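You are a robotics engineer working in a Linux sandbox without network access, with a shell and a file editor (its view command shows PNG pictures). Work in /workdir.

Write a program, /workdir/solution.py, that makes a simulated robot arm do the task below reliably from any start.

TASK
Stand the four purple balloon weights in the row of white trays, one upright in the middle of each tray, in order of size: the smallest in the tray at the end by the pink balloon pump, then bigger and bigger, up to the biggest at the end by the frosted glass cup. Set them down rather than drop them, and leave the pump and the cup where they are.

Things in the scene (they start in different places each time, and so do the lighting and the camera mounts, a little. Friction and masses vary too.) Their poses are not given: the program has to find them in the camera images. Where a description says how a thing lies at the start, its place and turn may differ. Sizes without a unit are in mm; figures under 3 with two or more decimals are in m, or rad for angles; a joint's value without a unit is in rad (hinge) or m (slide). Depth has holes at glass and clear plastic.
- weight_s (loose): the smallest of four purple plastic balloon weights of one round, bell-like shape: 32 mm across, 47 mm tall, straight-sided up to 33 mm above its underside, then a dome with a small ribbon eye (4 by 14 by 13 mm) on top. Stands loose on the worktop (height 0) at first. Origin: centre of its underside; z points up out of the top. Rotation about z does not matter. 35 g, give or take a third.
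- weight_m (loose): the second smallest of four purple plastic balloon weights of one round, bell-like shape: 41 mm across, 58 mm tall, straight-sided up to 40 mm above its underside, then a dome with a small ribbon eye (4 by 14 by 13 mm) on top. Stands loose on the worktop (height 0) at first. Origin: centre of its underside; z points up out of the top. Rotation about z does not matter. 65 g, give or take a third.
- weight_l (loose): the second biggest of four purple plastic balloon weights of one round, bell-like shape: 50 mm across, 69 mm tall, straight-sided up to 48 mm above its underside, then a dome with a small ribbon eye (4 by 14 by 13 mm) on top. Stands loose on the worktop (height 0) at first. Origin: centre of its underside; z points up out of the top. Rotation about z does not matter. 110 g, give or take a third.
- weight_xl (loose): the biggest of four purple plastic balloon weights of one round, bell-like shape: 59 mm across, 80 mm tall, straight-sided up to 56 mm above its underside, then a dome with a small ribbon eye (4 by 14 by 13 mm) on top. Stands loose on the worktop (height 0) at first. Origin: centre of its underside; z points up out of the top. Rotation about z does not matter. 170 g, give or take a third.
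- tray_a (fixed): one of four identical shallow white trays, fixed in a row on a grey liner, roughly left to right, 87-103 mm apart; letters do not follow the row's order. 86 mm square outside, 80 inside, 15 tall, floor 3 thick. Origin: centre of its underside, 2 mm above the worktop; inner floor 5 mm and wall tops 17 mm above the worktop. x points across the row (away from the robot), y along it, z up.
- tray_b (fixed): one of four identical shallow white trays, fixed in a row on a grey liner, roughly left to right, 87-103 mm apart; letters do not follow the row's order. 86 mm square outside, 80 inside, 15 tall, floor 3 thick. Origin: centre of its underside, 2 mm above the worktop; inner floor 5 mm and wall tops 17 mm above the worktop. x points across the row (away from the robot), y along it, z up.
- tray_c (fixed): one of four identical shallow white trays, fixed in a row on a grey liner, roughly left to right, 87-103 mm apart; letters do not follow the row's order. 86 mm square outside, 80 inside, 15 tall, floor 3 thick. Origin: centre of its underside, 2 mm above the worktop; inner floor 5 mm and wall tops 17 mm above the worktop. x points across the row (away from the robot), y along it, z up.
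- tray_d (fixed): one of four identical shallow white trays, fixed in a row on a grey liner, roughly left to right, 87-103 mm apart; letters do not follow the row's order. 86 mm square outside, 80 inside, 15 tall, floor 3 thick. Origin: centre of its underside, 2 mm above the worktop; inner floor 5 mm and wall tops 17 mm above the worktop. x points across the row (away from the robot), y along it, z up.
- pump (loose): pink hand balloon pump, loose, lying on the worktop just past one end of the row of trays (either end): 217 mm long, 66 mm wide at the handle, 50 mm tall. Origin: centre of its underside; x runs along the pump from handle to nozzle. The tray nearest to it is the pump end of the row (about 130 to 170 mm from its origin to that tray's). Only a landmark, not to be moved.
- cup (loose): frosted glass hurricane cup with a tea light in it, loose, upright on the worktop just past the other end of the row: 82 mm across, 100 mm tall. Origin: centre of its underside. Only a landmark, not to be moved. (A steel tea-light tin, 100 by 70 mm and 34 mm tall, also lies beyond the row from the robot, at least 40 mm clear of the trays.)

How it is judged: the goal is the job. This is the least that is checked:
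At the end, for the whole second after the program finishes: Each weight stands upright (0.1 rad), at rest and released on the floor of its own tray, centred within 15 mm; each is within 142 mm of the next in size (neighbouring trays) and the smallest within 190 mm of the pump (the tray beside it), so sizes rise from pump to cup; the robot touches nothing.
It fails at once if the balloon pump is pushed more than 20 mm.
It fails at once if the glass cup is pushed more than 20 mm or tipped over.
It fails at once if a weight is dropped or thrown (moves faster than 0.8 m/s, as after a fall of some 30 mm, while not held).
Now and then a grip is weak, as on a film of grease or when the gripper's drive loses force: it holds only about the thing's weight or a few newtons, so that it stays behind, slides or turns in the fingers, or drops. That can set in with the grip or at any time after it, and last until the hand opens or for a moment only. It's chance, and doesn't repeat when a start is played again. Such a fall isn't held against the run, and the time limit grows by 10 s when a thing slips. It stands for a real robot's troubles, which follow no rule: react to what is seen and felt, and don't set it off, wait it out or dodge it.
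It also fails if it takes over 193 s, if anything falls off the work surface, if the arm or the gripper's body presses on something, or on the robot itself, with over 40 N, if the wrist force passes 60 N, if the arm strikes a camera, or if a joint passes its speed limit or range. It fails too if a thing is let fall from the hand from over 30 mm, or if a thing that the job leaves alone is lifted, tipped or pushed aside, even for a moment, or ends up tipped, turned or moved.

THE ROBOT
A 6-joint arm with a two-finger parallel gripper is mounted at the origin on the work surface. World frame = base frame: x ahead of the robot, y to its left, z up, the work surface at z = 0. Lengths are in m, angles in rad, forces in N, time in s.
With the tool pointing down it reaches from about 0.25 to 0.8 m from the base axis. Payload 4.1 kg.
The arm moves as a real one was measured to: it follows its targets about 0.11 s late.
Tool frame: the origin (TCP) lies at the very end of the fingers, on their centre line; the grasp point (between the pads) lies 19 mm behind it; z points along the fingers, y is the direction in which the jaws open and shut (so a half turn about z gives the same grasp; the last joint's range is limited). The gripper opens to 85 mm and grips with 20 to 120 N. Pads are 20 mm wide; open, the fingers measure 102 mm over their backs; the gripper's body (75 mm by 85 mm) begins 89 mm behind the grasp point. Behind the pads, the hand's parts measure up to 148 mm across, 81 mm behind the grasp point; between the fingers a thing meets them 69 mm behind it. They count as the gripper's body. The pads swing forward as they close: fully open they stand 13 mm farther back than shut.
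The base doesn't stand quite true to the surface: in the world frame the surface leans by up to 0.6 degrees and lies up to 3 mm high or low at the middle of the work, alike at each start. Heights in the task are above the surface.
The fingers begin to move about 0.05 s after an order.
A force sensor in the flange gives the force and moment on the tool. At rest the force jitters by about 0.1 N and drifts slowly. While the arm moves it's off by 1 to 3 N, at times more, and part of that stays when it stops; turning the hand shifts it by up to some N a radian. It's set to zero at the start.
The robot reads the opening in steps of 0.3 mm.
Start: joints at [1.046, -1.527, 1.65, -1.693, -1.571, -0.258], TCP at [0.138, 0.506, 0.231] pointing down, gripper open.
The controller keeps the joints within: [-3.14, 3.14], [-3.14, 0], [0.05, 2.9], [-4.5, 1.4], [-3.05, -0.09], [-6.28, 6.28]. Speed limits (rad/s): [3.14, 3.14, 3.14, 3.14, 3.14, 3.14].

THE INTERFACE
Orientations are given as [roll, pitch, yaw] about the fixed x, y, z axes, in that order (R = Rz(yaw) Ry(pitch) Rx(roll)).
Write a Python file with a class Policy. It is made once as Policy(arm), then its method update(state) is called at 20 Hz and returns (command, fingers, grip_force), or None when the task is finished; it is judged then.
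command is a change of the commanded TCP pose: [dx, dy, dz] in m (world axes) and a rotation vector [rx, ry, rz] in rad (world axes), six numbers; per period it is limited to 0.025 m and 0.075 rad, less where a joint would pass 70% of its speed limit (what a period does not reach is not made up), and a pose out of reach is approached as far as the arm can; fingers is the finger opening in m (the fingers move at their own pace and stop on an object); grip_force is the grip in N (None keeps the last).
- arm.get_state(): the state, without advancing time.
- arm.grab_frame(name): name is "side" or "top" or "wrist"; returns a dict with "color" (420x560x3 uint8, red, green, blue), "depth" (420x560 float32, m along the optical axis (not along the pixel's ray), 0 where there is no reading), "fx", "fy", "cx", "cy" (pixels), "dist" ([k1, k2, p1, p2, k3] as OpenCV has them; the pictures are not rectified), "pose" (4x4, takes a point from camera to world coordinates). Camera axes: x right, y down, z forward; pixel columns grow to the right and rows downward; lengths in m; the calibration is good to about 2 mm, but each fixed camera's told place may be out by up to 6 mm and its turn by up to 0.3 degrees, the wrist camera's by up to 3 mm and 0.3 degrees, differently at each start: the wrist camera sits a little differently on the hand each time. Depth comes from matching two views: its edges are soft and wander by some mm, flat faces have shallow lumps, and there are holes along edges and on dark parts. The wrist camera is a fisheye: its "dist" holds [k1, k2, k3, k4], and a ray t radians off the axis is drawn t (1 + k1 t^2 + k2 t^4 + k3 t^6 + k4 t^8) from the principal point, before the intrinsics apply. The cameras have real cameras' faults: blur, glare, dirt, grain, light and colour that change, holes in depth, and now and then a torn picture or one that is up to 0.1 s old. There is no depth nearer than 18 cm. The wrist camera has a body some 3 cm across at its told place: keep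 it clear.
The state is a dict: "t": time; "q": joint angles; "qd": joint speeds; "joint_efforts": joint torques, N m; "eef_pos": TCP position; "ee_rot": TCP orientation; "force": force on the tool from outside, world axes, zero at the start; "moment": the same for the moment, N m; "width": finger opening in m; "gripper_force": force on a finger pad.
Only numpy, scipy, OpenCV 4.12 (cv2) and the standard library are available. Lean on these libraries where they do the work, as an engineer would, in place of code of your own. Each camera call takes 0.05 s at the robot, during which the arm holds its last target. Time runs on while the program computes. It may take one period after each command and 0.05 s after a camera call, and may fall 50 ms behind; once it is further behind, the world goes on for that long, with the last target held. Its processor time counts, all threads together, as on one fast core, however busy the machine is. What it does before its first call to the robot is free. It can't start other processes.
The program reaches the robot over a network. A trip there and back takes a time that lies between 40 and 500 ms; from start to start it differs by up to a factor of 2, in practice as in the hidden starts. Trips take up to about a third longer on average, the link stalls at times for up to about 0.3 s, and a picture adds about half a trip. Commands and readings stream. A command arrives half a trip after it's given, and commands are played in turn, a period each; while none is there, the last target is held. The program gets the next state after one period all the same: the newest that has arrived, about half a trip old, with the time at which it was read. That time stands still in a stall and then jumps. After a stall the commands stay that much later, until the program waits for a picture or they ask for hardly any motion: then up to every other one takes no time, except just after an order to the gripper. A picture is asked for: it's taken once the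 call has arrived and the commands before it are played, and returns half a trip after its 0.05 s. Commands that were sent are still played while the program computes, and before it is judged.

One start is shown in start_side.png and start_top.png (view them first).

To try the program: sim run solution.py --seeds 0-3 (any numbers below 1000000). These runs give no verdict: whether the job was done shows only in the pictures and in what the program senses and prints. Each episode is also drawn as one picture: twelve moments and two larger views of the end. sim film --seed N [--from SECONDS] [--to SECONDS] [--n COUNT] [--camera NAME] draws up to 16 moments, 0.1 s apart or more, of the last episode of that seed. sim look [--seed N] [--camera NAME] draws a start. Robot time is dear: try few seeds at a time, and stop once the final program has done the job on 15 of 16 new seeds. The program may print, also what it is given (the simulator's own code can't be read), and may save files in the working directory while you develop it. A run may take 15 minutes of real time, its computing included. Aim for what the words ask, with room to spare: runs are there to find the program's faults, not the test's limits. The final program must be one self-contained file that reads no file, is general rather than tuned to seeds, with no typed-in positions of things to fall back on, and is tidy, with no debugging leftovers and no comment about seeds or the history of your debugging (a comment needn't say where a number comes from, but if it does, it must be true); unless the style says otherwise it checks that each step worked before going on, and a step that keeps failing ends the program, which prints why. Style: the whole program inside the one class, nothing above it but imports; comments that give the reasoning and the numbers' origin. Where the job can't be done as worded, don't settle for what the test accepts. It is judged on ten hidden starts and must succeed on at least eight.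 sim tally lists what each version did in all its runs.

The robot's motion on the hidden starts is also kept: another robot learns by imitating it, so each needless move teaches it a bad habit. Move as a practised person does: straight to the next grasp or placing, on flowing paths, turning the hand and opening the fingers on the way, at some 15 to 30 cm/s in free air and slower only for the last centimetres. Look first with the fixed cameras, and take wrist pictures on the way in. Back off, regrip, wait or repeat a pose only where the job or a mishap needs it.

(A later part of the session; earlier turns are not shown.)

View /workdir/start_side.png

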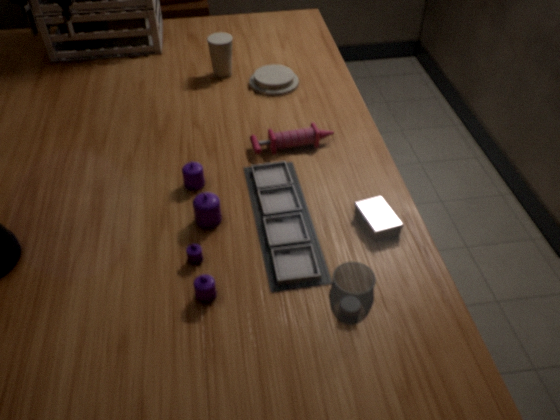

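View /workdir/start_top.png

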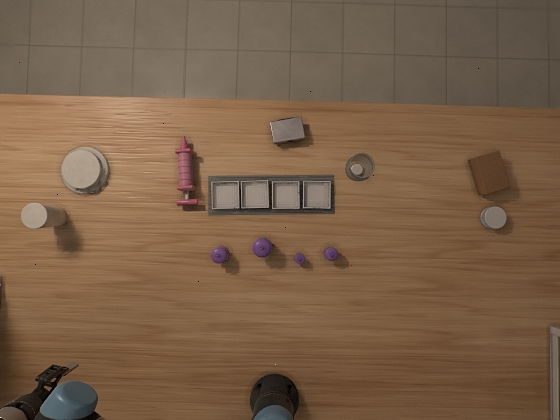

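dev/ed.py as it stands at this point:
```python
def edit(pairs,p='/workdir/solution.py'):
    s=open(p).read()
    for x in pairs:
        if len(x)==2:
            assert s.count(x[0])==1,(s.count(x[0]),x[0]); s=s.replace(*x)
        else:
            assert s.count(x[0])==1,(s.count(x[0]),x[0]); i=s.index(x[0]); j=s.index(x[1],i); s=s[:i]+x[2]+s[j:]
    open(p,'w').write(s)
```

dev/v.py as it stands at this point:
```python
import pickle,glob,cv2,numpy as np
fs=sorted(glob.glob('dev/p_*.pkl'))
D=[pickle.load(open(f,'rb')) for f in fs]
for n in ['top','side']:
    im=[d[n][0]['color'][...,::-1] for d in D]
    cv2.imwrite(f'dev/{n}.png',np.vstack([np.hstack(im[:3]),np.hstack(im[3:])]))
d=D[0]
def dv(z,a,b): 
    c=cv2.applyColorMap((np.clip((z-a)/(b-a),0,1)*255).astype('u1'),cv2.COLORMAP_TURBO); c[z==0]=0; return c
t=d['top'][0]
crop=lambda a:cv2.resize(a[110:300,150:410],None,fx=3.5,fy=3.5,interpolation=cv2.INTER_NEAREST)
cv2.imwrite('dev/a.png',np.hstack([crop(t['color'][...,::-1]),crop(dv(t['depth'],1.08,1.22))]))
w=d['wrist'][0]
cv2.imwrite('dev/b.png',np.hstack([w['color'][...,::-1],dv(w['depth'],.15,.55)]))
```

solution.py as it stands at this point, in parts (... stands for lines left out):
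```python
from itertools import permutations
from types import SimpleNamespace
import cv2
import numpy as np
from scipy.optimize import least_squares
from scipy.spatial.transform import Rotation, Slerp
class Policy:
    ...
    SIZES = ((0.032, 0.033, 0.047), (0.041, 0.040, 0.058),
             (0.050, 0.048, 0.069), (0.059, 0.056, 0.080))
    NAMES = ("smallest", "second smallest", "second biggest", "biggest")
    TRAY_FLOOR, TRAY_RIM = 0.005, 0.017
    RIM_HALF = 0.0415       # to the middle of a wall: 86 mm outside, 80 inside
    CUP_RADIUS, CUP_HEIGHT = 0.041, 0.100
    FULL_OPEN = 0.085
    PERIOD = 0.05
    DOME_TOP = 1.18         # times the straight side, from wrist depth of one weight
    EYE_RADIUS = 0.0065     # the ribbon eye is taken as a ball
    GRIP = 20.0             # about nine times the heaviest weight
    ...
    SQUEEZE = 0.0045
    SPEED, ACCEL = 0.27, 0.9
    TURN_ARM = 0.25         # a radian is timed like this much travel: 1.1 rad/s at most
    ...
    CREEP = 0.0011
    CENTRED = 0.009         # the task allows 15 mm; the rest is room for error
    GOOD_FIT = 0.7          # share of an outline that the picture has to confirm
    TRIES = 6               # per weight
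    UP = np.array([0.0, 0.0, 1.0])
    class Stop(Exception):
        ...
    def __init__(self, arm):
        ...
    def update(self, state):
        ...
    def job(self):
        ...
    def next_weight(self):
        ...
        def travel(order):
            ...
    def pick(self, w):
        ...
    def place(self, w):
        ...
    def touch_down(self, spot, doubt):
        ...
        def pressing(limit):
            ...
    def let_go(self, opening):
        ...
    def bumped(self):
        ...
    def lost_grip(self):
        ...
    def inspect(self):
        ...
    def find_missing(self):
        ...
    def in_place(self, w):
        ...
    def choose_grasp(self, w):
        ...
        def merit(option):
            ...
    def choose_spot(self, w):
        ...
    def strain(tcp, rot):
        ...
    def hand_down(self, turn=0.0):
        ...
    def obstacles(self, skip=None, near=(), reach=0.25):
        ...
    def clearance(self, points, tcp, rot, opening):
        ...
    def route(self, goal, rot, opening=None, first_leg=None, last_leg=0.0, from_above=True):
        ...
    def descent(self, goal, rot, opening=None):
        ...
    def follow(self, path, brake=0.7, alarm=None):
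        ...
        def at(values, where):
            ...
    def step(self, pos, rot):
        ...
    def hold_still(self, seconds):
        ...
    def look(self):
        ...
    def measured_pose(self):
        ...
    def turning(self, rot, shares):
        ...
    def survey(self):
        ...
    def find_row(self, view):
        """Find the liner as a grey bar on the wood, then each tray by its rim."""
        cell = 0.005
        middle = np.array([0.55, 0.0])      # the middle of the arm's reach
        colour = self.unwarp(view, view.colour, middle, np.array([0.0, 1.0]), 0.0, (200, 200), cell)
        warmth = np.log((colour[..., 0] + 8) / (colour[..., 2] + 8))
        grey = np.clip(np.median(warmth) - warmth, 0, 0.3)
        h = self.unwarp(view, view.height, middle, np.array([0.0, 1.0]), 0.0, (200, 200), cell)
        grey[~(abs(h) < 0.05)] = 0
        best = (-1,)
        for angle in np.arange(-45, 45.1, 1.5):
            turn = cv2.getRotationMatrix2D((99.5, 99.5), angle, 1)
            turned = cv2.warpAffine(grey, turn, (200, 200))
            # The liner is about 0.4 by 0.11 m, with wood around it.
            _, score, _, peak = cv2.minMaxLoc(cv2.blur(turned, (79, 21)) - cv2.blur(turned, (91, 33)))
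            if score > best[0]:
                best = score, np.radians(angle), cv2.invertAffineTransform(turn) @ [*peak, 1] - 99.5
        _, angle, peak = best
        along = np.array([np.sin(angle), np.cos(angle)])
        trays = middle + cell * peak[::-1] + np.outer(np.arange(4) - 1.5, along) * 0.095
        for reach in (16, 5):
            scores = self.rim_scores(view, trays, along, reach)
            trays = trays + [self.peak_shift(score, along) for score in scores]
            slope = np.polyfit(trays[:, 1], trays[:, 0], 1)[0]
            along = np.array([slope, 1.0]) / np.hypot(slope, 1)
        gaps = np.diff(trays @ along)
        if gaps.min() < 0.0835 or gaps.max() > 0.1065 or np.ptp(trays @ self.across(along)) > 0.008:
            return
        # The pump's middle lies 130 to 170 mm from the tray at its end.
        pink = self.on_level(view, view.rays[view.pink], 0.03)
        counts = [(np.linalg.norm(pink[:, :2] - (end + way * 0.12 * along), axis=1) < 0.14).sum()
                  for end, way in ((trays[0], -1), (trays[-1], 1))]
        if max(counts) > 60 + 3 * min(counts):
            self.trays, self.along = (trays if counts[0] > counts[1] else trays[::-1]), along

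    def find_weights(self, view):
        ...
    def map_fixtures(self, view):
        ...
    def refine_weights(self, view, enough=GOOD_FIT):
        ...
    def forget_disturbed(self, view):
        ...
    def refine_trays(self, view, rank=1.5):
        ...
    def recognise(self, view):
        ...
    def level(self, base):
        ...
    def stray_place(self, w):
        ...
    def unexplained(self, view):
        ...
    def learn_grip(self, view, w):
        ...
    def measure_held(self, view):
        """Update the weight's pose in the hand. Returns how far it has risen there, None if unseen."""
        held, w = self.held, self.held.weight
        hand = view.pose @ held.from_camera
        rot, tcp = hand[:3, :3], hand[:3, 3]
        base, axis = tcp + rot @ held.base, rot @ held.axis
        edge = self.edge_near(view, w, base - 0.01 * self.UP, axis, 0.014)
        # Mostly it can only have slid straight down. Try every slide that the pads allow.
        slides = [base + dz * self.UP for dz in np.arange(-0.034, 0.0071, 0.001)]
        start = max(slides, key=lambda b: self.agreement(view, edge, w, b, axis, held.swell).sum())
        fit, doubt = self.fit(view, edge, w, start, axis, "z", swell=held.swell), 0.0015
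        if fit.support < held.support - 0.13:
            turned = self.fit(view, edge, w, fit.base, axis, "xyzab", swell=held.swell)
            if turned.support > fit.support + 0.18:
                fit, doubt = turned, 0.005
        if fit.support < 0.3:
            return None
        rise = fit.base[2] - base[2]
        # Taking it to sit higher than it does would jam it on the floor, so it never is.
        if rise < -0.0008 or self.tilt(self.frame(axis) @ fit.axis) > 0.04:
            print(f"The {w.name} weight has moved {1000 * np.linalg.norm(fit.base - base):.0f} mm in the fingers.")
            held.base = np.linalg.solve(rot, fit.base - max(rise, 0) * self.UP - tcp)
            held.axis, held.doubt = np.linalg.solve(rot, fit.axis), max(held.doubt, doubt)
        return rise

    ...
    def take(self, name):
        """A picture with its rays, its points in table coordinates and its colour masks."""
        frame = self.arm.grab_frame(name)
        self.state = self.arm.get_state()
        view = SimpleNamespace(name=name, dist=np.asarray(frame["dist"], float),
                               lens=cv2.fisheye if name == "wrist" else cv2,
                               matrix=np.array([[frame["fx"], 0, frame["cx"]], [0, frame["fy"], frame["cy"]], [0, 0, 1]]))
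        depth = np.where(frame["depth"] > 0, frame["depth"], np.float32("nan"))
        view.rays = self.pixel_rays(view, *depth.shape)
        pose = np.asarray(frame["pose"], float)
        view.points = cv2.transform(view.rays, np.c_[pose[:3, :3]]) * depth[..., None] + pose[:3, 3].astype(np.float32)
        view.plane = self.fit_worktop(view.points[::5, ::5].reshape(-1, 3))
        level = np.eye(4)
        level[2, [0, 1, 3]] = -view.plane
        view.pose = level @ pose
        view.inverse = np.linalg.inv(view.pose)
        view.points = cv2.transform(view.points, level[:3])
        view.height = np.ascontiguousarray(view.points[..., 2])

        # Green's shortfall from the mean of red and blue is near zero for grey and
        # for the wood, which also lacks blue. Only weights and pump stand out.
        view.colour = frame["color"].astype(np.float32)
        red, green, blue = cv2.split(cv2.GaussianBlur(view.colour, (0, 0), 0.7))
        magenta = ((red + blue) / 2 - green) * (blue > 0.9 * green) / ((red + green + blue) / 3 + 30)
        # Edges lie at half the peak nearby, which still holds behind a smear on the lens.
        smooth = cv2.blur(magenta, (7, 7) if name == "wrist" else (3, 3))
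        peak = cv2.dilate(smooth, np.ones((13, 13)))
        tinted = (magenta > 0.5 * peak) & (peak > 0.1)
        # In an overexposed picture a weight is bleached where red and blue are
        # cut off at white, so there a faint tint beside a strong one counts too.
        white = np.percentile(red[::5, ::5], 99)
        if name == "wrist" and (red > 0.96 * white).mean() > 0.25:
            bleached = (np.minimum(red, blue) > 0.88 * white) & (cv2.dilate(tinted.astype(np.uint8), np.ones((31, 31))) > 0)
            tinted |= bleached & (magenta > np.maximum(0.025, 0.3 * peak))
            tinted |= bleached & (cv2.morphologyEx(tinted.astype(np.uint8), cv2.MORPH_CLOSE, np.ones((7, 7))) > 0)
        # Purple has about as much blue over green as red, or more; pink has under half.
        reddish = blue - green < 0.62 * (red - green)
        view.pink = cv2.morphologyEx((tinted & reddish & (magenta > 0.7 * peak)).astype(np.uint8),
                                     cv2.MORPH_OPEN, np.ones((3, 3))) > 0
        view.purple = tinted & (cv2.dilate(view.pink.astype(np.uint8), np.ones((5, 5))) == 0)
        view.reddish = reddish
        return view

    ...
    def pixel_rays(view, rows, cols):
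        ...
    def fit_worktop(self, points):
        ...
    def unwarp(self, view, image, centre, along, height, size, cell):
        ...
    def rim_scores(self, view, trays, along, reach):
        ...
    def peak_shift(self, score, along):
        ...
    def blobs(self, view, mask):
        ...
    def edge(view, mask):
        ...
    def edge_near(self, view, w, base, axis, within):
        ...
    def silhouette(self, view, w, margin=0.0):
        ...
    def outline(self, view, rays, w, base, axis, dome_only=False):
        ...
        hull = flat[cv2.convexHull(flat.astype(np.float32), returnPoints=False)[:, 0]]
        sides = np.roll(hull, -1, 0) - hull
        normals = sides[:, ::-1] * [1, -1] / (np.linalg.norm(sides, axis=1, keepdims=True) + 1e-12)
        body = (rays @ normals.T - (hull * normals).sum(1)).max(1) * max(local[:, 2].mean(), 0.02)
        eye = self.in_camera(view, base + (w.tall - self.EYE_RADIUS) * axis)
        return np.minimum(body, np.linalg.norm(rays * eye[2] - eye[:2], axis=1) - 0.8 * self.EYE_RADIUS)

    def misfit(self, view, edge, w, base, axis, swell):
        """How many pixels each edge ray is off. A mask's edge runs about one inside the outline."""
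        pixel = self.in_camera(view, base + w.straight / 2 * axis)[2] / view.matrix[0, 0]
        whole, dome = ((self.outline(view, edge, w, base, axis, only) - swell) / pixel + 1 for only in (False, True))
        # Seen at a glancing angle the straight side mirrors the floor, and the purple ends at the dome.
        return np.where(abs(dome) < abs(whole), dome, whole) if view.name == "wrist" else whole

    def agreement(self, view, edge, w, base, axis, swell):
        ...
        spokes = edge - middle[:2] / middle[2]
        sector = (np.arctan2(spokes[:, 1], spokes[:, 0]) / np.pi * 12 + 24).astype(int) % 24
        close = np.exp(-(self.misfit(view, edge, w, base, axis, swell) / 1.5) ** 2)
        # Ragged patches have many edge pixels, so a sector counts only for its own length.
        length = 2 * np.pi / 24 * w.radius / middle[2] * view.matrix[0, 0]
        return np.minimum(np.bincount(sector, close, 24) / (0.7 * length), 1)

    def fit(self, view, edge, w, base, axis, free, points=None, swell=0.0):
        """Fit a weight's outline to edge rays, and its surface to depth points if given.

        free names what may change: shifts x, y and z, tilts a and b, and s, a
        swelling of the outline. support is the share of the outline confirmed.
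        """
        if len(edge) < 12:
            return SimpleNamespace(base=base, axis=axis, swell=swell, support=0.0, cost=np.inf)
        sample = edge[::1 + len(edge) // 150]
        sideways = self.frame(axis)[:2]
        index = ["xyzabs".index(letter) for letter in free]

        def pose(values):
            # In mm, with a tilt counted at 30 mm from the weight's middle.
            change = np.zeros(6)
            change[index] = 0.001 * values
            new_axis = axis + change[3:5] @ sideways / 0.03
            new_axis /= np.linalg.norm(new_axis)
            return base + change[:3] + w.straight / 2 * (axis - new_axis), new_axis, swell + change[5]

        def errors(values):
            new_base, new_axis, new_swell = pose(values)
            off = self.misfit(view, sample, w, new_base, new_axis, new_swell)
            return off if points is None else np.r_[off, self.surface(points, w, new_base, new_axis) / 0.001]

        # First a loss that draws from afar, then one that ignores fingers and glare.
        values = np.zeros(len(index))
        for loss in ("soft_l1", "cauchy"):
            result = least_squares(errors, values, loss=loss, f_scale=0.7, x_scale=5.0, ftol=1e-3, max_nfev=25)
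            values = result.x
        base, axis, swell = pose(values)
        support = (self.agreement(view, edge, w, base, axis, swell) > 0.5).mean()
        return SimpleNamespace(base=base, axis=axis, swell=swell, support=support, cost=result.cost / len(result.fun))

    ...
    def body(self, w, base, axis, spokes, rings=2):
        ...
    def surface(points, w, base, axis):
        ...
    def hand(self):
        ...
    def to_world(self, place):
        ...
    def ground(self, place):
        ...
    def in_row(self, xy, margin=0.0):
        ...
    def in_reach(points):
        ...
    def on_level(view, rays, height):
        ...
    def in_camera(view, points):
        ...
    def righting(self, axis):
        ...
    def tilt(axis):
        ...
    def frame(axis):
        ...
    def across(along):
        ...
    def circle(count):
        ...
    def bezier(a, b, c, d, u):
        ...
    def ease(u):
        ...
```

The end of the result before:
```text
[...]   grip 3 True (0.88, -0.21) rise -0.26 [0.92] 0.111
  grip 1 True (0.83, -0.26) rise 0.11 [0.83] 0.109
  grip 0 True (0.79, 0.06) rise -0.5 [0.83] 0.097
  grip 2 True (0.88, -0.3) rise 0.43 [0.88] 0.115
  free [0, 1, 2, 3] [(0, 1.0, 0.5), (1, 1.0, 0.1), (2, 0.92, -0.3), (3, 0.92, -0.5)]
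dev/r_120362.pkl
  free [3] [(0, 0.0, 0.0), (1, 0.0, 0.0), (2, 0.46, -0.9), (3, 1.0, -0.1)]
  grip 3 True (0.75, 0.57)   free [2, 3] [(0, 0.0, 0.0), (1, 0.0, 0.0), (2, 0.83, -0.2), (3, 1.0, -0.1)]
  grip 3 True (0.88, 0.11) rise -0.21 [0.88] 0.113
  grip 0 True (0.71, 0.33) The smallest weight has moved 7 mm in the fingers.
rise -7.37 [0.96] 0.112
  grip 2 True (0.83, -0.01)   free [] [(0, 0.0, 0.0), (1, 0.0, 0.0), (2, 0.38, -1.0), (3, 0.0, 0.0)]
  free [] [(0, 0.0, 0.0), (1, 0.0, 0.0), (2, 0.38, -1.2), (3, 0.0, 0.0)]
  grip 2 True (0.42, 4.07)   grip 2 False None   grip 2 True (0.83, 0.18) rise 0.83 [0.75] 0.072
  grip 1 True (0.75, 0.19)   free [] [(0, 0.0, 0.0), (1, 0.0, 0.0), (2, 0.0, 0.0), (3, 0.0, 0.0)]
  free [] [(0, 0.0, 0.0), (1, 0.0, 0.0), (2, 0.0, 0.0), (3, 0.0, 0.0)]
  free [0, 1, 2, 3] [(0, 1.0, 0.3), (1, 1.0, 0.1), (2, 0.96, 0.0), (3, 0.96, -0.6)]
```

```bash
cd /workdir/dev; python3 - <<'E'
from ed import edit
edit([
("    def misfit(","    def fit(self, view",'''    def misfit(self, view, edge, w, base, axis, swell, dome_only=False):
        """How many pixels each edge ray is off. A mask's edge runs about one inside the outline."""
        pixel = self.in_camera(view, base + w.straight / 2 * axis)[2] / view.matrix[0, 0]
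        return (self.outline(view, edge, w, base, axis, dome_only) - swell) / pixel + 1

    def agreement(self, view, edge, w, base, axis, swell, dome_only=False):
        """For each of 24 sectors of the outline, from 0 to 1, how well the edge confirms it."""
        middle = self.in_camera(view, base + w.dome / 2 * axis)
        spokes = edge - middle[:2] / middle[2]
        sector = (np.arctan2(spokes[:, 1], spokes[:, 0]) / np.pi * 12 + 24).astype(int) % 24
        close = np.exp(-(self.misfit(view, edge, w, base, axis, swell, dome_only) / 1.5) ** 2)
        # Ragged patches have many edge pixels, so a sector counts only for its own length.
        length = 2 * np.pi / 24 * w.radius / middle[2] * view.matrix[0, 0]
        return np.minimum(np.bincount(sector, close, 24) / (0.7 * length), 1)

'''),
("        support = (self.agreement(view, edge, w, base, axis, swell) > 0.5).mean()\n",'''        # At a glancing angle the straight side mirrors the floor, and the purple ends at the dome.
        sectors = [self.agreement(view, edge, w, base, axis, swell, dome_only) for dome_only in (False, True)]
        support = (np.maximum(*sectors) > 0.5).mean()
'''),
("            if turned.support > fit.support + 0.18:","            if turned.support > max(fit.support + 0.22, self.GOOD_FIT):"),
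])
E
cd ..; OMP_NUM_THREADS=1 python3 dev/ev.py dev/r_9*.pkl dev/old_seed1.pkl dev/r_120362.pkl dev/r_120060.pkl| sed 's/\[g[^]]*\]//g'
```

```text
dev/r_9701523.pkl
  free [2] [(0, 0.33, -1.5), (1, 0.71, -7.4), (2, 1.0, -0.3), (3, 0.0, 0.0)]
  grip 2 True (0.71, -0.54) rise -0.03 [0.88] 0.079
  free [0, 1, 3] [(0, 1.0, 0.2), (1, 1.0, -0.2), (2, 0.0, 0.0), (3, 1.0, -0.6)]
  grip 1 True (0.92, 0.29) rise -0.67 [0.67, 0.79] 0.144
rise -0.69 [0.83] 0.083
  grip 3 True (0.83, -0.32) rise 0.11 [0.75] 0.087
dev/r_9890109.pkl
  free [2] [(0, 0.33, -0.6), (1, 0.0, 0.0), (2, 1.0, -0.2), (3, 0.0, 0.0)]
  grip 2 True (0.75, -0.27) rise -0.32 [0.75] 0.084
  grip 1 True (0.75, -0.12) rise -0.01 [0.71] 0.077
  grip 0 True (0.75, -0.23) rise -0.22 [0.75] 0.082
  grip 3 True (0.79, -0.21) rise 0.75 [0.79] 0.090
  free [0, 1, 2, 3] [(0, 1.0, -0.5), (1, 0.96, -0.1), (2, 1.0, 0.1), (3, 0.96, -0.4)]
dev/r_9890310.pkl
  free [1] [(0, 0.0, 0.0), (1, 0.96, -0.2), (2, 0.0, 0.0), (3, 0.0, 0.0)]
  grip 1 True (0.79, -0.31) rise -0.13 [0.83] 0.073
  grip 3 True (0.83, -0.32) rise -0.13 [0.88] 0.098
  grip 0 True (0.79, -0.35) rise -0.08 [0.83] 0.087
  grip 2 True (0.83, -0.46) rise 0.26 [0.79] 0.079
  free [0, 1, 2, 3] [(0, 0.96, -0.5), (1, 1.0, 0.2), (2, 0.96, -0.2), (3, 0.96, -0.3)]
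dev/r_9890316.pkl
  free [0] [(0, 1.0, -0.1), (1, 0.0, 0.0), (2, 0.0, 0.0), (3, 0.0, 0.0)]
  grip 0 True (0.88, -0.15) rise -0.68 [0.92] 0.077
  grip 1 True (0.88, -0.12) rise -0.3 [0.92] 0.079
  grip 3 True (0.92, -0.28) rise -0.16 [0.88] 0.089
  free [2] [(0, 0.0, 0.0), (1, 0.0, 0.0), (2, 0.83, -0.3), (3, 0.0, 0.0)]
  grip 2 True (0.92, -0.31) rise 0.19 [0.96] 0.080
  free [0, 1, 2, 3] [(0, 1.0, -0.7), (1, 0.96, -0.3), (2, 1.0, -0.1), (3, 1.0, -0.6)]
dev/r_9890352.pkl
  free [3] [(0, 0.0, 0.0), (1, 0.0, 0.0), (2, 0.62, -1.7), (3, 0.88, -0.7)]
  grip 3 True (0.62, -0.83) rise -0.55 [0.54] 0.082
  grip 2 True (0.71, -0.33) rise -0.32 [0.75] 0.082
  grip 0 True (0.75, -0.51) rise 0.07 [0.75] 0.078
  grip 1 True (0.62, -0.42) rise 0.03 [0.67] 0.079
  free [0, 1, 2, 3] [(0, 0.96, -1.0), (1, 0.83, -0.9), (2, 1.0, -0.3), (3, 1.0, -0.6)]
dev/old_seed1.pkl
  free [3] [(0, 0.54, -4.3), (1, 0.0, 0.0), (2, 0.0, 0.0), (3, 0.96, -0.2)]
  grip 3 True (0.88, -0.38) rise -0.13 [0.88] 0.082
  grip 1 True (0.79, -0.28) rise 0.13 [0.79] 0.079
  grip 0 True (0.92, -0.07) rise -0.35 [0.83] 0.073
  grip 2 True (0.83, -0.39) rise 0.56 [0.83] 0.079
  free [0, 1, 2, 3] [(0, 1.0, -0.7), (1, 1.0, 0.0), (2, 0.92, -0.4), (3, 0.92, -0.7)]
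dev/r_120362.pkl
  free [3] [(0, 0.0, 0.0), (1, 0.0, 0.0), (2, 0.46, -11.6), (3, 0.96, -0.4)]
  grip 3 True (0.62, -0.61)   free [2, 3] [(0, 0.0, 0.0), (1, 0.0, 0.0), (2, 0.83, -0.3), (3, 1.0, -0.4)]
  grip 3 True (0.54, -0.56) rise -0.45 [0.79] 0.053
  grip 0 True (0.83, -0.35) The smallest weight has moved 7 mm in the fingers.
rise -6.93 [0.83] 0.053
  grip 2 True (0.75, -0.73)   free [] [(0, 0.0, 0.0), (1, 0.0, 0.0), (2, 0.33, -1.5), (3, 0.0, 0.0)]
  free [] [(0, 0.0, 0.0), (1, 0.0, 0.0), (2, 0.38, -1.6), (3, 0.0, 0.0)]
  grip 2 False None   grip 2 False None   grip 2 True (0.71, -0.7) rise 0.53 [0.71] 0.059
  grip 1 True (0.75, -0.27)   free [] [(0, 0.0, 0.0), (1, 0.0, 0.0), (2, 0.0, 0.0), (3, 0.0, 0.0)]
  free [] [(0, 0.0, 0.0), (1, 0.0, 0.0), (2, 0.0, 0.0), (3, 0.0, 0.0)]
  free [0, 1, 2, 3] [(0, 0.88, -0.9), (1, 1.0, 0.1), (2, 0.75, -0.7), (3, 0.96, -0.7)]
dev/r_120060.pkl
  free [2] [(0, 0.62, -0.8), (1, 0.0, 0.0), (2, 0.92, -0.5), (3, 0.46, -1.8)]
  grip 2 True (0.75, -0.46)   free [0, 2, 3] [(0, 1.0, -0.8), (1, 0.67, -1.9), (2, 0.92, -0.6), (3, 0.79, -0.5)]
  grip 2 True (0.75, -0.5) rise -0.41 [0.83] 0.085
  grip 0 True (0.88, -0.55) The smallest weight has moved 8 mm in the fingers.
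rise -7.82 [0.75] 0.086
  grip 3 True (0.71, -0.5)   free [1] [(0, 0.25, 24.3), (1, 0.96, -0.8), (2, 0.0, 0.0), (3, 0.38, -2.4)]
```

```bash
cd /workdir; sed -i 's/if rise < -0.0008 or/if rise < -0.001 or/' solution.py; mkdir -p dev/looks; for s in $(seq 100 147); do p=$(sim look --seed $s --camera top | awk '/picture/{print $2}'); mv $p dev/looks/$s.png; done
cat > dev/lk.py <<'E'
import sys,pickle,glob,cv2,numpy as np
sys.path.insert(0,'/workdir');np.set_printoptions(legacy='1.25',precision=3,suppress=True,linewidth=170)
from solution import Policy
d=pickle.load(open(sorted(glob.glob('dev/p_*.pkl'))[0],'rb'));f=dict(d['top'][0])
class Arm:
    def grab_frame(s,n):return f
    def get_state(s):return {}
v0=Policy(Arm()).take('top');far=(Policy.on_level(v0,v0.rays,0)[...,0]>.86)
ims=[]
for p in sorted(glob.glob('dev/looks/*.png')):
    im=cv2.imread(p);f['color']=im[...,::-1].copy();P=Policy(Arm());v=P.take('top');v.height=np.where(far,-.7,.02).astype('f4')
    P.find_row(v);ok=P.find_weights(v)
    bl=[(round(x.support,2),round(2000*(x.swell+.0205))) for x in [P.fit(v,b.edge,P.weights[1],np.r_[b.place[:2],0],P.UP,'xys') for b in P.blobs(v,v.purple)]]
    print(p[-7:],ok,ok and ''.join('TF'[not w.sure] for w in P.weights),None if P.trays is None else abs(np.diff(P.trays@P.along)),sorted(bl,key=lambda x:x[1]))
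    im=cv2.resize(im,None,fx=1.5,fy=1.5)
    def px(q):return tuple(((cv2.projectPoints(P.in_camera(v,np.array([q]))[:,None],np.zeros(3),np.zeros(3),v.matrix,v.dist)[0].ravel()+.5)*1.5).astype(int).tolist())
    if P.trays is not None:
        for i,t in enumerate(P.trays):cv2.circle(im,px(np.r_[t,.017]),2+2*i,(0,0,255),1)
    if ok:
        for w in P.weights:cv2.putText(im,str(w.rank),px(w.base),0,.5,(0,255,0),2)
    ims.append(cv2.resize(im[190:470,240:620],None,fx=.75,fy=.75,interpolation=cv2.INTER_AREA))
cv2.imwrite('dev/a.png',np.vstack([np.hstack(ims[i:i+6]) for i in range(0,48,6)]))
E
OMP_NUM_THREADS=1 python3 dev/lk.py
```

View /workdir/dev/a.png

```text
100.png True TTTT [0.097 0.09  0.094] [(1.0, 32), (1.0, 43), (1.0, 52), (1.0, 60)]
101.png True TTTT [0.093 0.097 0.101] [(0.92, 31), (1.0, 43), (1.0, 53), (1.0, 63)]
102.png True TTTT None [(1.0, 33), (1.0, 41), (1.0, 51), (1.0, 57)]
103.png False False [0.092 0.09  0.102] [(1.0, 50), (1.0, 63)]
104.png True TTTT [0.099 0.095 0.094] [(1.0, 36), (1.0, 44), (1.0, 52), (1.0, 62)]
105.png True TTTT [0.093 0.095 0.094] [(1.0, 33), (1.0, 43), (1.0, 52), (1.0, 61)]
106.png True TTTT [0.091 0.092 0.093] [(1.0, 33), (1.0, 43), (1.0, 52), (1.0, 61)]
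107.png True TTTT None [(1.0, 31), (1.0, 42), (1.0, 51), (1.0, 59)]
108.png True TTTT [0.095 0.099 0.091] [(0.96, 33), (1.0, 42), (1.0, 51), (1.0, 61)]
109.png True TTTT [0.096 0.1   0.089] [(0.96, 35), (1.0, 44), (1.0, 52), (1.0, 62)]
110.png True TTTT None [(1.0, 35), (1.0, 45), (1.0, 54), (1.0, 64)]
111.png False False None [(1.0, 33), (1.0, 50), (1.0, 61)]
112.png True TTTT [0.094 0.093 0.093] [(1.0, 35), (1.0, 44), (1.0, 53), (1.0, 63)]
113.png True TTTT None [(1.0, 35), (1.0, 41), (1.0, 51), (1.0, 59)]
114.png True TTTT [0.096 0.095 0.1  ] [(1.0, 34), (1.0, 45), (1.0, 54), (1.0, 63)]
115.png True TTTT [0.091 0.097 0.093] [(1.0, 34), (1.0, 44), (1.0, 53), (1.0, 62)]
116.png True TTTT [0.096 0.092 0.098] [(0.96, 33), (1.0, 41), (1.0, 51), (1.0, 60)]
117.png True TTTT [0.092 0.092 0.098] [(1.0, 32), (1.0, 40), (1.0, 51), (1.0, 61)]
118.png True TTTT [0.092 0.098 0.087] [(1.0, 34), (1.0, 43), (1.0, 53), (1.0, 61)]
119.png True TTTT [0.097 0.098 0.1  ] [(0.96, 32), (1.0, 42), (1.0, 50), (1.0, 62)]
120.png False False None [(1.0, 39), (1.0, 49), (1.0, 57)]
121.png True TTTT [0.1   0.091 0.094] [(1.0, 34), (1.0, 45), (1.0, 52), (1.0, 61)]
122.png True TTTT [0.09  0.098 0.09 ] [(0.96, 33), (1.0, 42), (1.0, 51), (1.0, 60)]
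123.png True TTTT [0.093 0.097 0.093] [(0.92, 31), (1.0, 40), (1.0, 49), (1.0, 58)]
124.png True TTTT None [(0.96, 32), (1.0, 44), (1.0, 53), (1.0, 62)]
125.png True TTTT [0.099 0.089 0.1  ] [(1.0, 35), (1.0, 42), (1.0, 53), (1.0, 61)]
126.png True TTTT [0.092 0.091 0.091] [(0.92, 32), (1.0, 41), (1.0, 52), (1.0, 61)]
127.png True TTTT None [(1.0, 35), (1.0, 44), (1.0, 52), (1.0, 62)]
128.png True TTTT [0.094 0.091 0.098] [(0.96, 32), (1.0, 40), (1.0, 50), (1.0, 58)]
129.png True TTTT [0.096 0.091 0.096] [(0.96, 33), (1.0, 40), (1.0, 50), (1.0, 58)]
130.png True TTTT [0.091 0.091 0.096] [(1.0, 34), (1.0, 42), (1.0, 51), (1.0, 62)]
131.png True TTTT [0.094 0.1   0.095] [(0.96, 33), (1.0, 42), (1.0, 51), (1.0, 61)]
132.png True TTTT [0.096 0.089 0.1  ] [(0.92, 32), (1.0, 42), (1.0, 50), (1.0, 60)]
133.png True TTTT None [(0.88, 32), (1.0, 40), (1.0, 49), (1.0, 59)]
134.png True TTTT [0.092 0.094 0.098] [(1.0, 33), (1.0, 42), (1.0, 49), (1.0, 59)]
135.png True TTTT [0.091 0.091 0.096] [(1.0, 34), (1.0, 43), (1.0, 53), (1.0, 61)]
136.png True TTTT [0.096 0.097 0.092] [(0.96, 33), (1.0, 41), (1.0, 51), (1.0, 61)]
137.png True TTTT None [(1.0, 36), (1.0, 43), (1.0, 51), (1.0, 61)]
138.png True TTTT [0.092 0.095 0.09 ] [(0.96, 30), (1.0, 40), (1.0, 49), (1.0, 59)]
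139.png True TTTT None [(0.96, 34), (1.0, 43), (1.0, 52), (1.0, 61)]
140.png True TTTT [0.096 0.099 0.092] [(0.96, 32), (1.0, 41), (1.0, 52), (1.0, 61)]
141.png True TTTT [0.093 0.094 0.099] [(1.0, 34), (1.0, 44), (1.0, 52), (1.0, 61)]
142.png True TTTT [0.099 0.095 0.1  ] [(1.0, 34), (1.0, 42), (1.0, 51), (1.0, 61)]
143.png True TTTT [0.101 0.091 0.098] [(1.0, 34), (1.0, 45), (1.0, 54), (1.0, 64)]
144.png False False [0.094 0.095 0.094] [(0.96, 35), (1.0, 53), (1.0, 61)]
145.png True TTTT [0.094 0.097 0.098] [(1.0, 31), (1.0, 42), (1.0, 51), (1.0, 62)]
146.png True TTTT [0.093 0.092 0.095] [(1.0, 34), (1.0, 43), (1.0, 52), (1.0, 62)]
147.png True TTTT [0.084 0.094 0.094] [(1.0, 32), (1.0, 42), (1.0, 52), (1.0, 59)]
```

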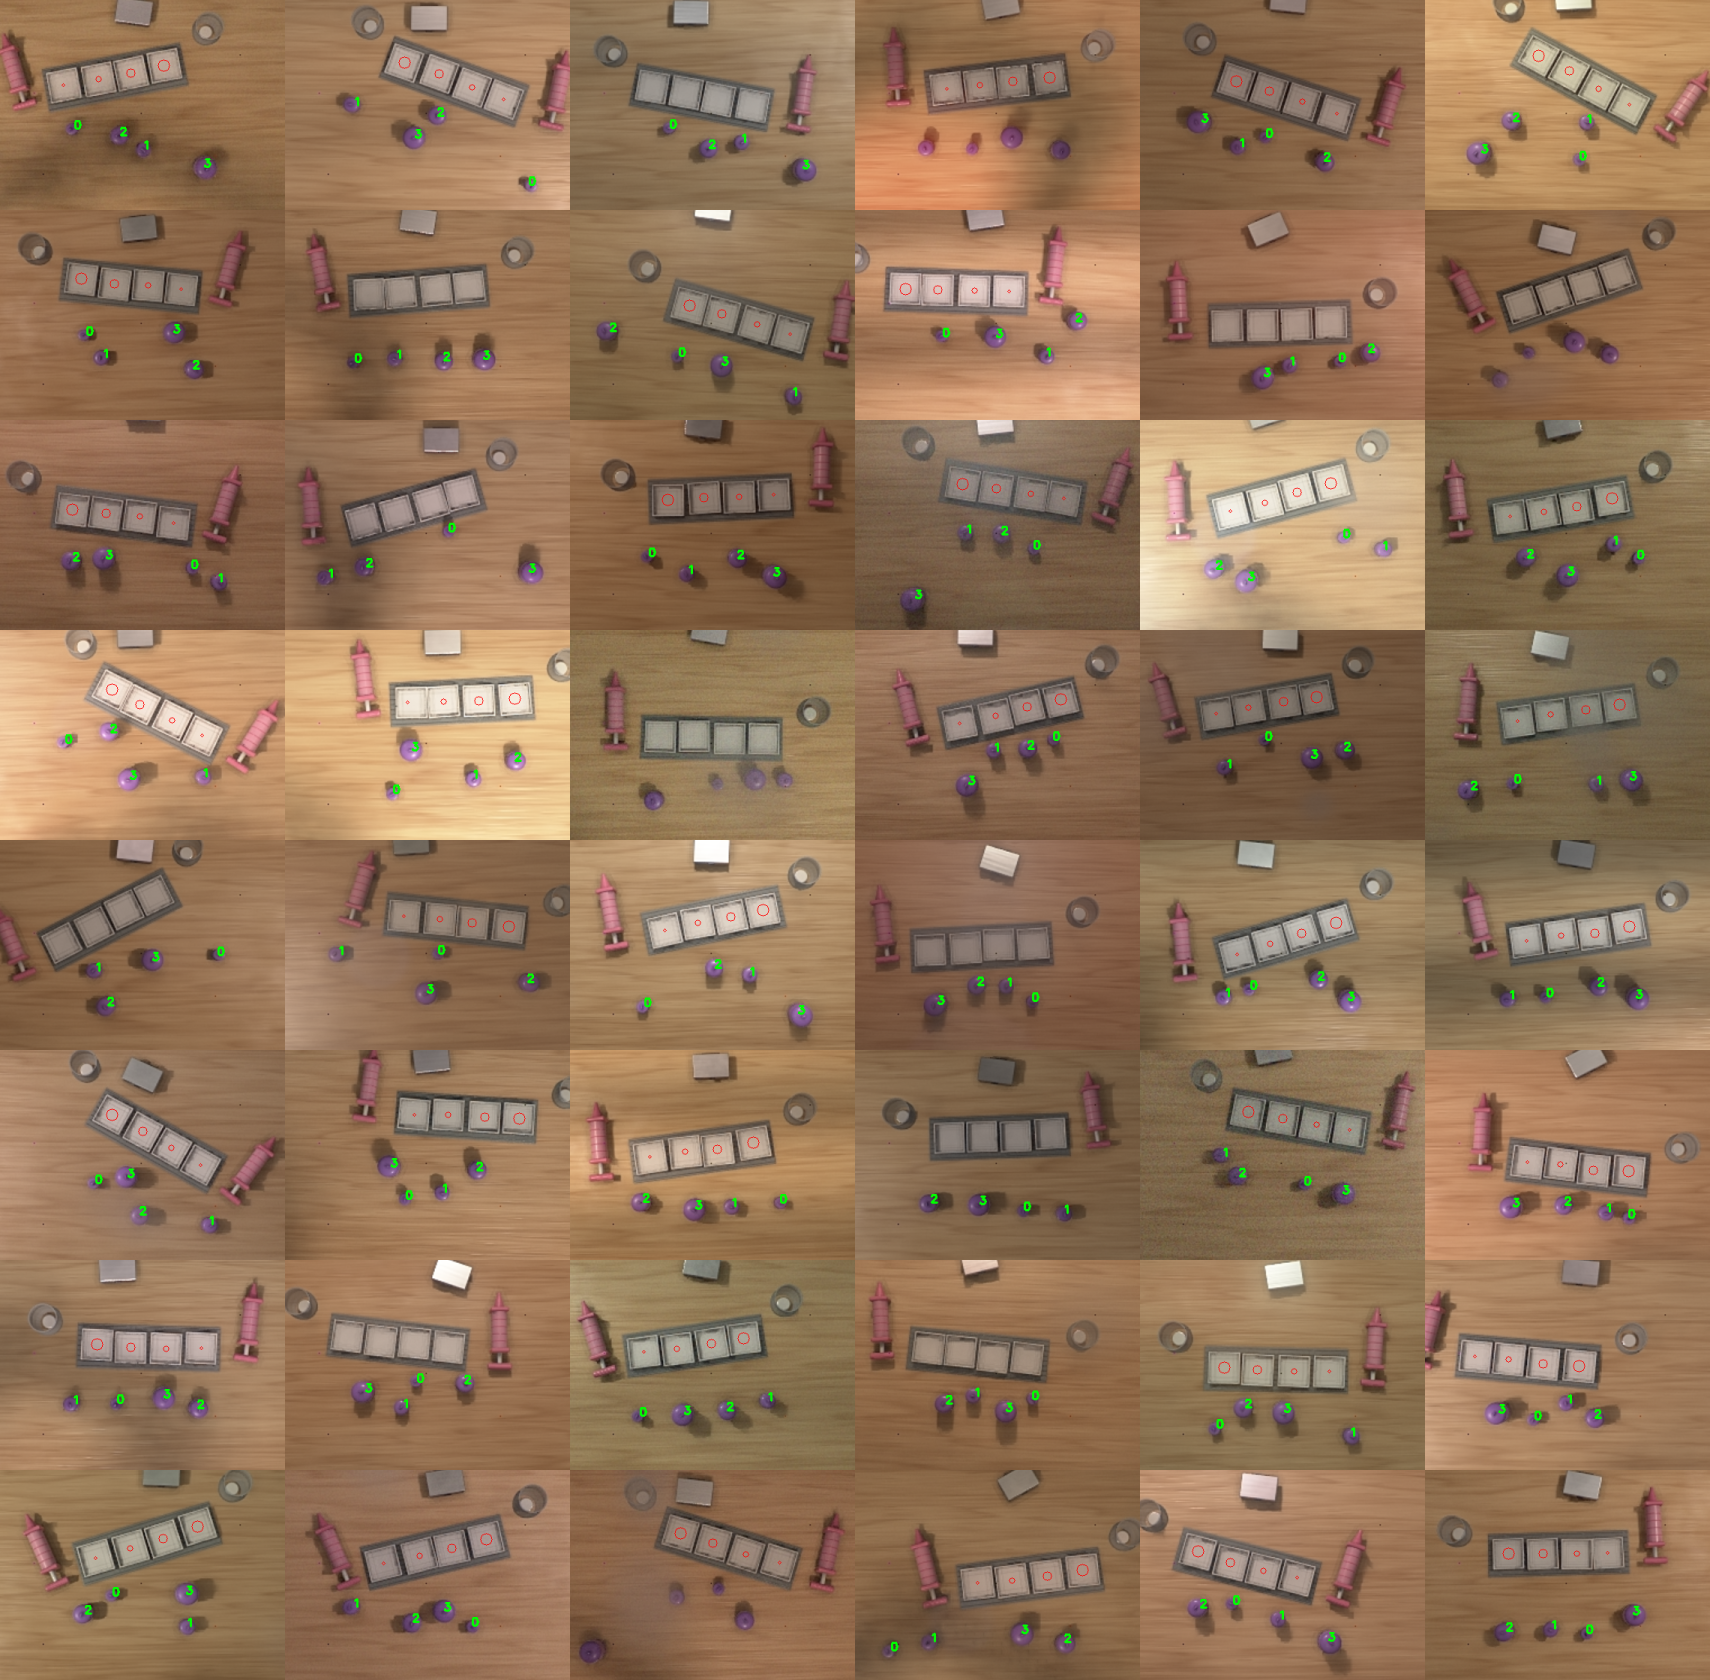

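```bash
cd /workdir; cat > dev/lk2.py <<'E'
import re
src=open('dev/lk.py').read().split("ims=[]")[0]
exec(src)
s=open('solution.py').read().replace("        gaps = np.diff(trays @ along)\n","        gaps = np.diff(trays @ along);print(gaps,np.ptp(trays @ self.across(along)),end=' ')\n").replace("        if max(counts) >","        print(counts,end=' ')\n        if max(counts) >").replace("        view.reddish = reddish","        view.reddish = reddish;view.m=magenta;view.rgb=np.dstack([red,green,blue])")
exec(s)
for n in [102,103,107,110,111,113,120,124,127,133,137,139,144,147,100,118,116,128]:
    im=cv2.imread('dev/looks/%d.png'%n);f['color']=im[...,::-1].copy();P=Policy(Arm());v=P.take('top');v.height=np.where(far,-.7,.02).astype('f4')
    print(n,end=' ');P.find_row(v);print('wood',np.median(v.rgb[200:330,150:420].reshape(-1,3),0).round())
    m=cv2.blur(v.m,(3,3));m[:130]=0;m[330:]=0;m[:,:120]=0;m[:,440:]=0
    k,l,S,C=cv2.connectedComponentsWithStats((m>.04).astype('u1'))
    for i in range(1,k):
        if S[i,4]>25:
            c=(l==i)&(m>.7*m[l==i].max());R,G,B=np.median(v.rgb[c],0);print('      %4d pk %.2f hue %.2f'%(S[i,4],m[l==i].max(),(B-G)/(R-G)),int(R),int(G),int(B),end=' |')
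    print()
E
OMP_NUM_THREADS=1 python3 dev/lk2.py
```

```text
102 [0.096 0.102 0.069] 0.0025343383117012452 wood [137. 112.  84.]
       758 pk 0.26 hue 0.19 155 101 111 |       127 pk 0.27 hue 1.42 104 77 115 |       176 pk 0.26 hue 0.17 160 98 109 |       185 pk 0.29 hue 1.59 106 79 122 |       272 pk 0.30 hue 1.58 104 76 121 |       405 pk 0.29 hue 1.59 106 78 123 |
103 [0.102 0.09  0.092] 0.0006209208063250315 [0, 606] wood [172. 122.  85.]
       907 pk 0.34 hue 0.08 133 70 75 |       291 pk 0.10 hue -0.26 120 90 82 |        55 pk 0.07 hue -0.31 112 88 81 |       379 pk 0.38 hue 0.70 121 68 106 |       213 pk 0.45 hue 0.48 161 81 119 |       287 pk 0.32 hue 0.92 88 56 85 |       144 pk 0.43 hue 0.50 157 82 120 |
107 [0.081 0.091 0.104] 0.002516631879651454 wood [149. 111.  80.]
       754 pk 0.34 hue 0.11 132 71 78 |       173 pk 0.29 hue 0.08 124 66 71 |       394 pk 0.34 hue 1.11 116 77 120 |       199 pk 0.30 hue 1.11 93 62 96 |       281 pk 0.32 hue 1.12 113 76 118 |       131 pk 0.30 hue 1.00 74 49 74 |
110 [0.105 0.082 0.096] 0.003136007277754871 wood [141. 101.  75.]
       813 pk 0.34 hue 0.11 144 75 82 |        32 pk 0.09 hue -0.26 118 91 84 |       195 pk 0.06 hue -0.39 120 100 92 |       246 pk 0.07 hue -0.39 100 82 74 |        84 pk 0.09 hue -0.26 71 53 48 |       171 pk 0.31 hue 0.09 138 71 77 |       323 pk 0.32 hue 0.82 121 76 113 |       147 pk 0.32 hue 0.74 109 71 99 |       214 pk 0.32 hue 0.85 107 68 101 |       417 pk 0.32 hue 0.95 106 68 104 |
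111 [0.092 0.102 0.081] 0.0032527431652218386 wood [138. 100.  69.]
       702 pk 0.32 hue 0.06 127 66 70 |       145 pk 0.32 hue 0.08 134 65 71 |       359 pk 0.32 hue 0.86 98 62 93 |       122 pk 0.28 hue 0.66 95 62 84 |       268 pk 0.31 hue 0.79 98 61 90 |       191 pk 0.21 hue 0.51 101 70 86 |
113 [0.104 0.082 0.094] 0.004451336260766547 wood [156. 119.  91.]
       594 pk 0.07 hue -0.00 140 123 123 |      1031 pk 0.34 hue 0.18 132 74 85 |       318 pk 0.05 hue -0.21 169 150 146 |        36 pk 0.05 hue -0.13 73 63 62 |       161 pk 0.04 hue -0.20 180 160 156 |       196 pk 0.04 hue -0.20 165 147 143 |        38 pk 0.05 hue -0.16 129 113 111 |       136 pk 0.05 hue -0.07 105 92 92 |        68 pk 0.05 hue -0.12 126 111 109 |        32 pk 0.05 hue -0.20 121 105 102 |       142 pk 0.34 hue 1.11 114 76 118 |        35 pk 0.04 hue -0.22 110 97 94 |       313 pk 0.32 hue 1.17 87 57 93 |       452 pk 0.36 hue 1.21 127 83 136 |       237 pk 0.32 hue 1.12 88 57 92 |
120 [0.083 0.107 0.082] 0.0036742620986680574 wood [150. 124.  89.]
       731 pk 0.29 hue 0.15 133 77 85 |       152 pk 0.28 hue 0.13 148 81 89 |       317 pk 0.15 hue 0.81 120 99 116 |       170 pk 0.18 hue 0.91 122 97 120 |        76 pk 0.10 hue 0.44 119 100 108 |       280 pk 0.29 hue 1.38 100 72 111 |
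124 [0.104 0.082 0.098] 0.004380782531133054 wood [139. 104.  75.]
       424 pk 0.06 hue -0.17 174 153 149 |       772 pk 0.33 hue 0.13 124 65 73 |       374 pk 0.31 hue 1.10 102 68 105 |       135 pk 0.28 hue 1.10 103 74 106 |       213 pk 0.30 hue 1.05 93 62 94 |       166 pk 0.31 hue 0.12 128 65 72 |       306 pk 0.31 hue 1.04 96 63 97 |
127 [0.093 0.082 0.106] 0.004435150843088653 wood [120.  85.  65.]
        27 pk 0.05 hue -0.37 96 79 73 |        27 pk 0.04 hue -0.40 94 79 73 |      1015 pk 0.28 hue 0.11 123 71 77 |        42 pk 0.06 hue -0.38 90 72 66 |        41 pk 0.04 hue -0.35 93 79 74 |        59 pk 0.06 hue -0.28 73 61 58 |       275 pk 0.24 hue 0.97 92 66 91 |       194 pk 0.24 hue 0.90 90 63 87 |       418 pk 0.29 hue 0.97 86 58 85 |       141 pk 0.27 hue 0.79 85 56 79 |
133 [0.095 0.101 0.081] 0.004927841466335403 wood [124.  98.  72.]
       775 pk 0.31 hue 0.17 108 58 67 |       165 pk 0.28 hue 0.15 113 60 68 |       287 pk 0.29 hue 1.33 84 59 92 |       371 pk 0.30 hue 1.36 84 58 94 |       128 pk 0.30 hue 1.40 77 53 86 |       208 pk 0.30 hue 1.32 78 53 86 |
137 [0.095 0.082 0.103] 0.004542007793292613 wood [146. 107.  76.]
       749 pk 0.29 hue 0.12 170 103 111 |       169 pk 0.28 hue 0.11 165 94 102 |       291 pk 0.32 hue 1.12 118 81 122 |       135 pk 0.29 hue 1.02 112 78 113 |       403 pk 0.31 hue 1.09 114 77 118 |       208 pk 0.30 hue 1.08 112 77 114 |
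139 [0.092 0.082 0.098] 0.0051898013490621064 wood [137. 100.  68.]
       699 pk 0.30 hue 0.04 151 87 90 |       153 pk 0.32 hue 0.08 150 77 83 |       192 pk 0.29 hue 0.83 100 66 94 |       281 pk 0.30 hue 0.89 98 65 95 |       125 pk 0.29 hue 0.81 101 67 95 |       376 pk 0.30 hue 0.89 102 66 98 |
144 [0.094 0.095 0.094] 0.005088537919167968 [601, 0] wood [139. 101.  75.]
       755 pk 0.33 hue 0.08 131 70 75 |       130 pk 0.30 hue 0.92 92 59 90 |       163 pk 0.31 hue 0.08 151 77 83 |       180 pk 0.19 hue 0.43 111 81 94 |       291 pk 0.30 hue 0.92 103 68 100 |       453 pk 0.31 hue 0.92 79 50 77 |
147 [0.084 0.094 0.094] 0.0023912374846221107 [490, 0] wood [139. 105.  73.]
       745 pk 0.34 hue 0.13 146 78 87 |       162 pk 0.30 hue 0.10 152 82 89 |       393 pk 0.34 hue 1.13 102 67 107 |       304 pk 0.31 hue 1.14 94 63 99 |       199 pk 0.31 hue 1.13 96 64 100 |       130 pk 0.34 hue 1.06 94 62 96 |
100 [0.094 0.09  0.097] 0.0027072343517229314 [0, 612] wood [138. 103.  71.]
       758 pk 0.34 hue 0.10 166 93 100 |       169 pk 0.30 hue 0.09 185 101 108 |       137 pk 0.33 hue 0.96 101 68 100 |       276 pk 0.32 hue 1.02 98 65 99 |       199 pk 0.31 hue 0.96 96 63 95 |       407 pk 0.32 hue 1.01 107 70 107 |
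118 [0.092 0.098 0.087] 0.0018296759558027453 [598, 0] wood [197. 150. 112.]
       803 pk 0.31 hue 0.11 220 129 139 |       296 pk 0.29 hue 1.04 178 126 180 |       151 pk 0.28 hue 0.95 178 129 176 |       179 pk 0.30 hue 0.10 222 124 135 |       394 pk 0.32 hue 1.05 173 119 176 |       221 pk 0.30 hue 1.00 155 107 155 |
116 [0.098 0.092 0.096] 0.003719866488868684 [0, 516] wood [212. 179. 138.]
       786 pk 0.24 hue 0.11 217 142 151 |       128 pk 0.22 hue 1.20 169 135 176 |       166 pk 0.18 hue 0.12 233 167 175 |       209 pk 0.23 hue 1.21 167 131 175 |       303 pk 0.21 hue 1.54 176 145 193 |       392 pk 0.24 hue 1.40 168 132 183 |
128 [0.098 0.091 0.094] 0.0016596032363214164 [0, 510] wood [151. 125.  93.]
       796 pk 0.31 hue 0.21 150 89 102 |       274 pk 0.31 hue 1.67 111 81 132 |       179 pk 0.28 hue 0.24 150 84 100 |       131 pk 0.32 hue 1.62 108 79 125 |       206 pk 0.32 hue 1.68 116 85 137 |       407 pk 0.33 hue 1.70 129 94 153 |
```

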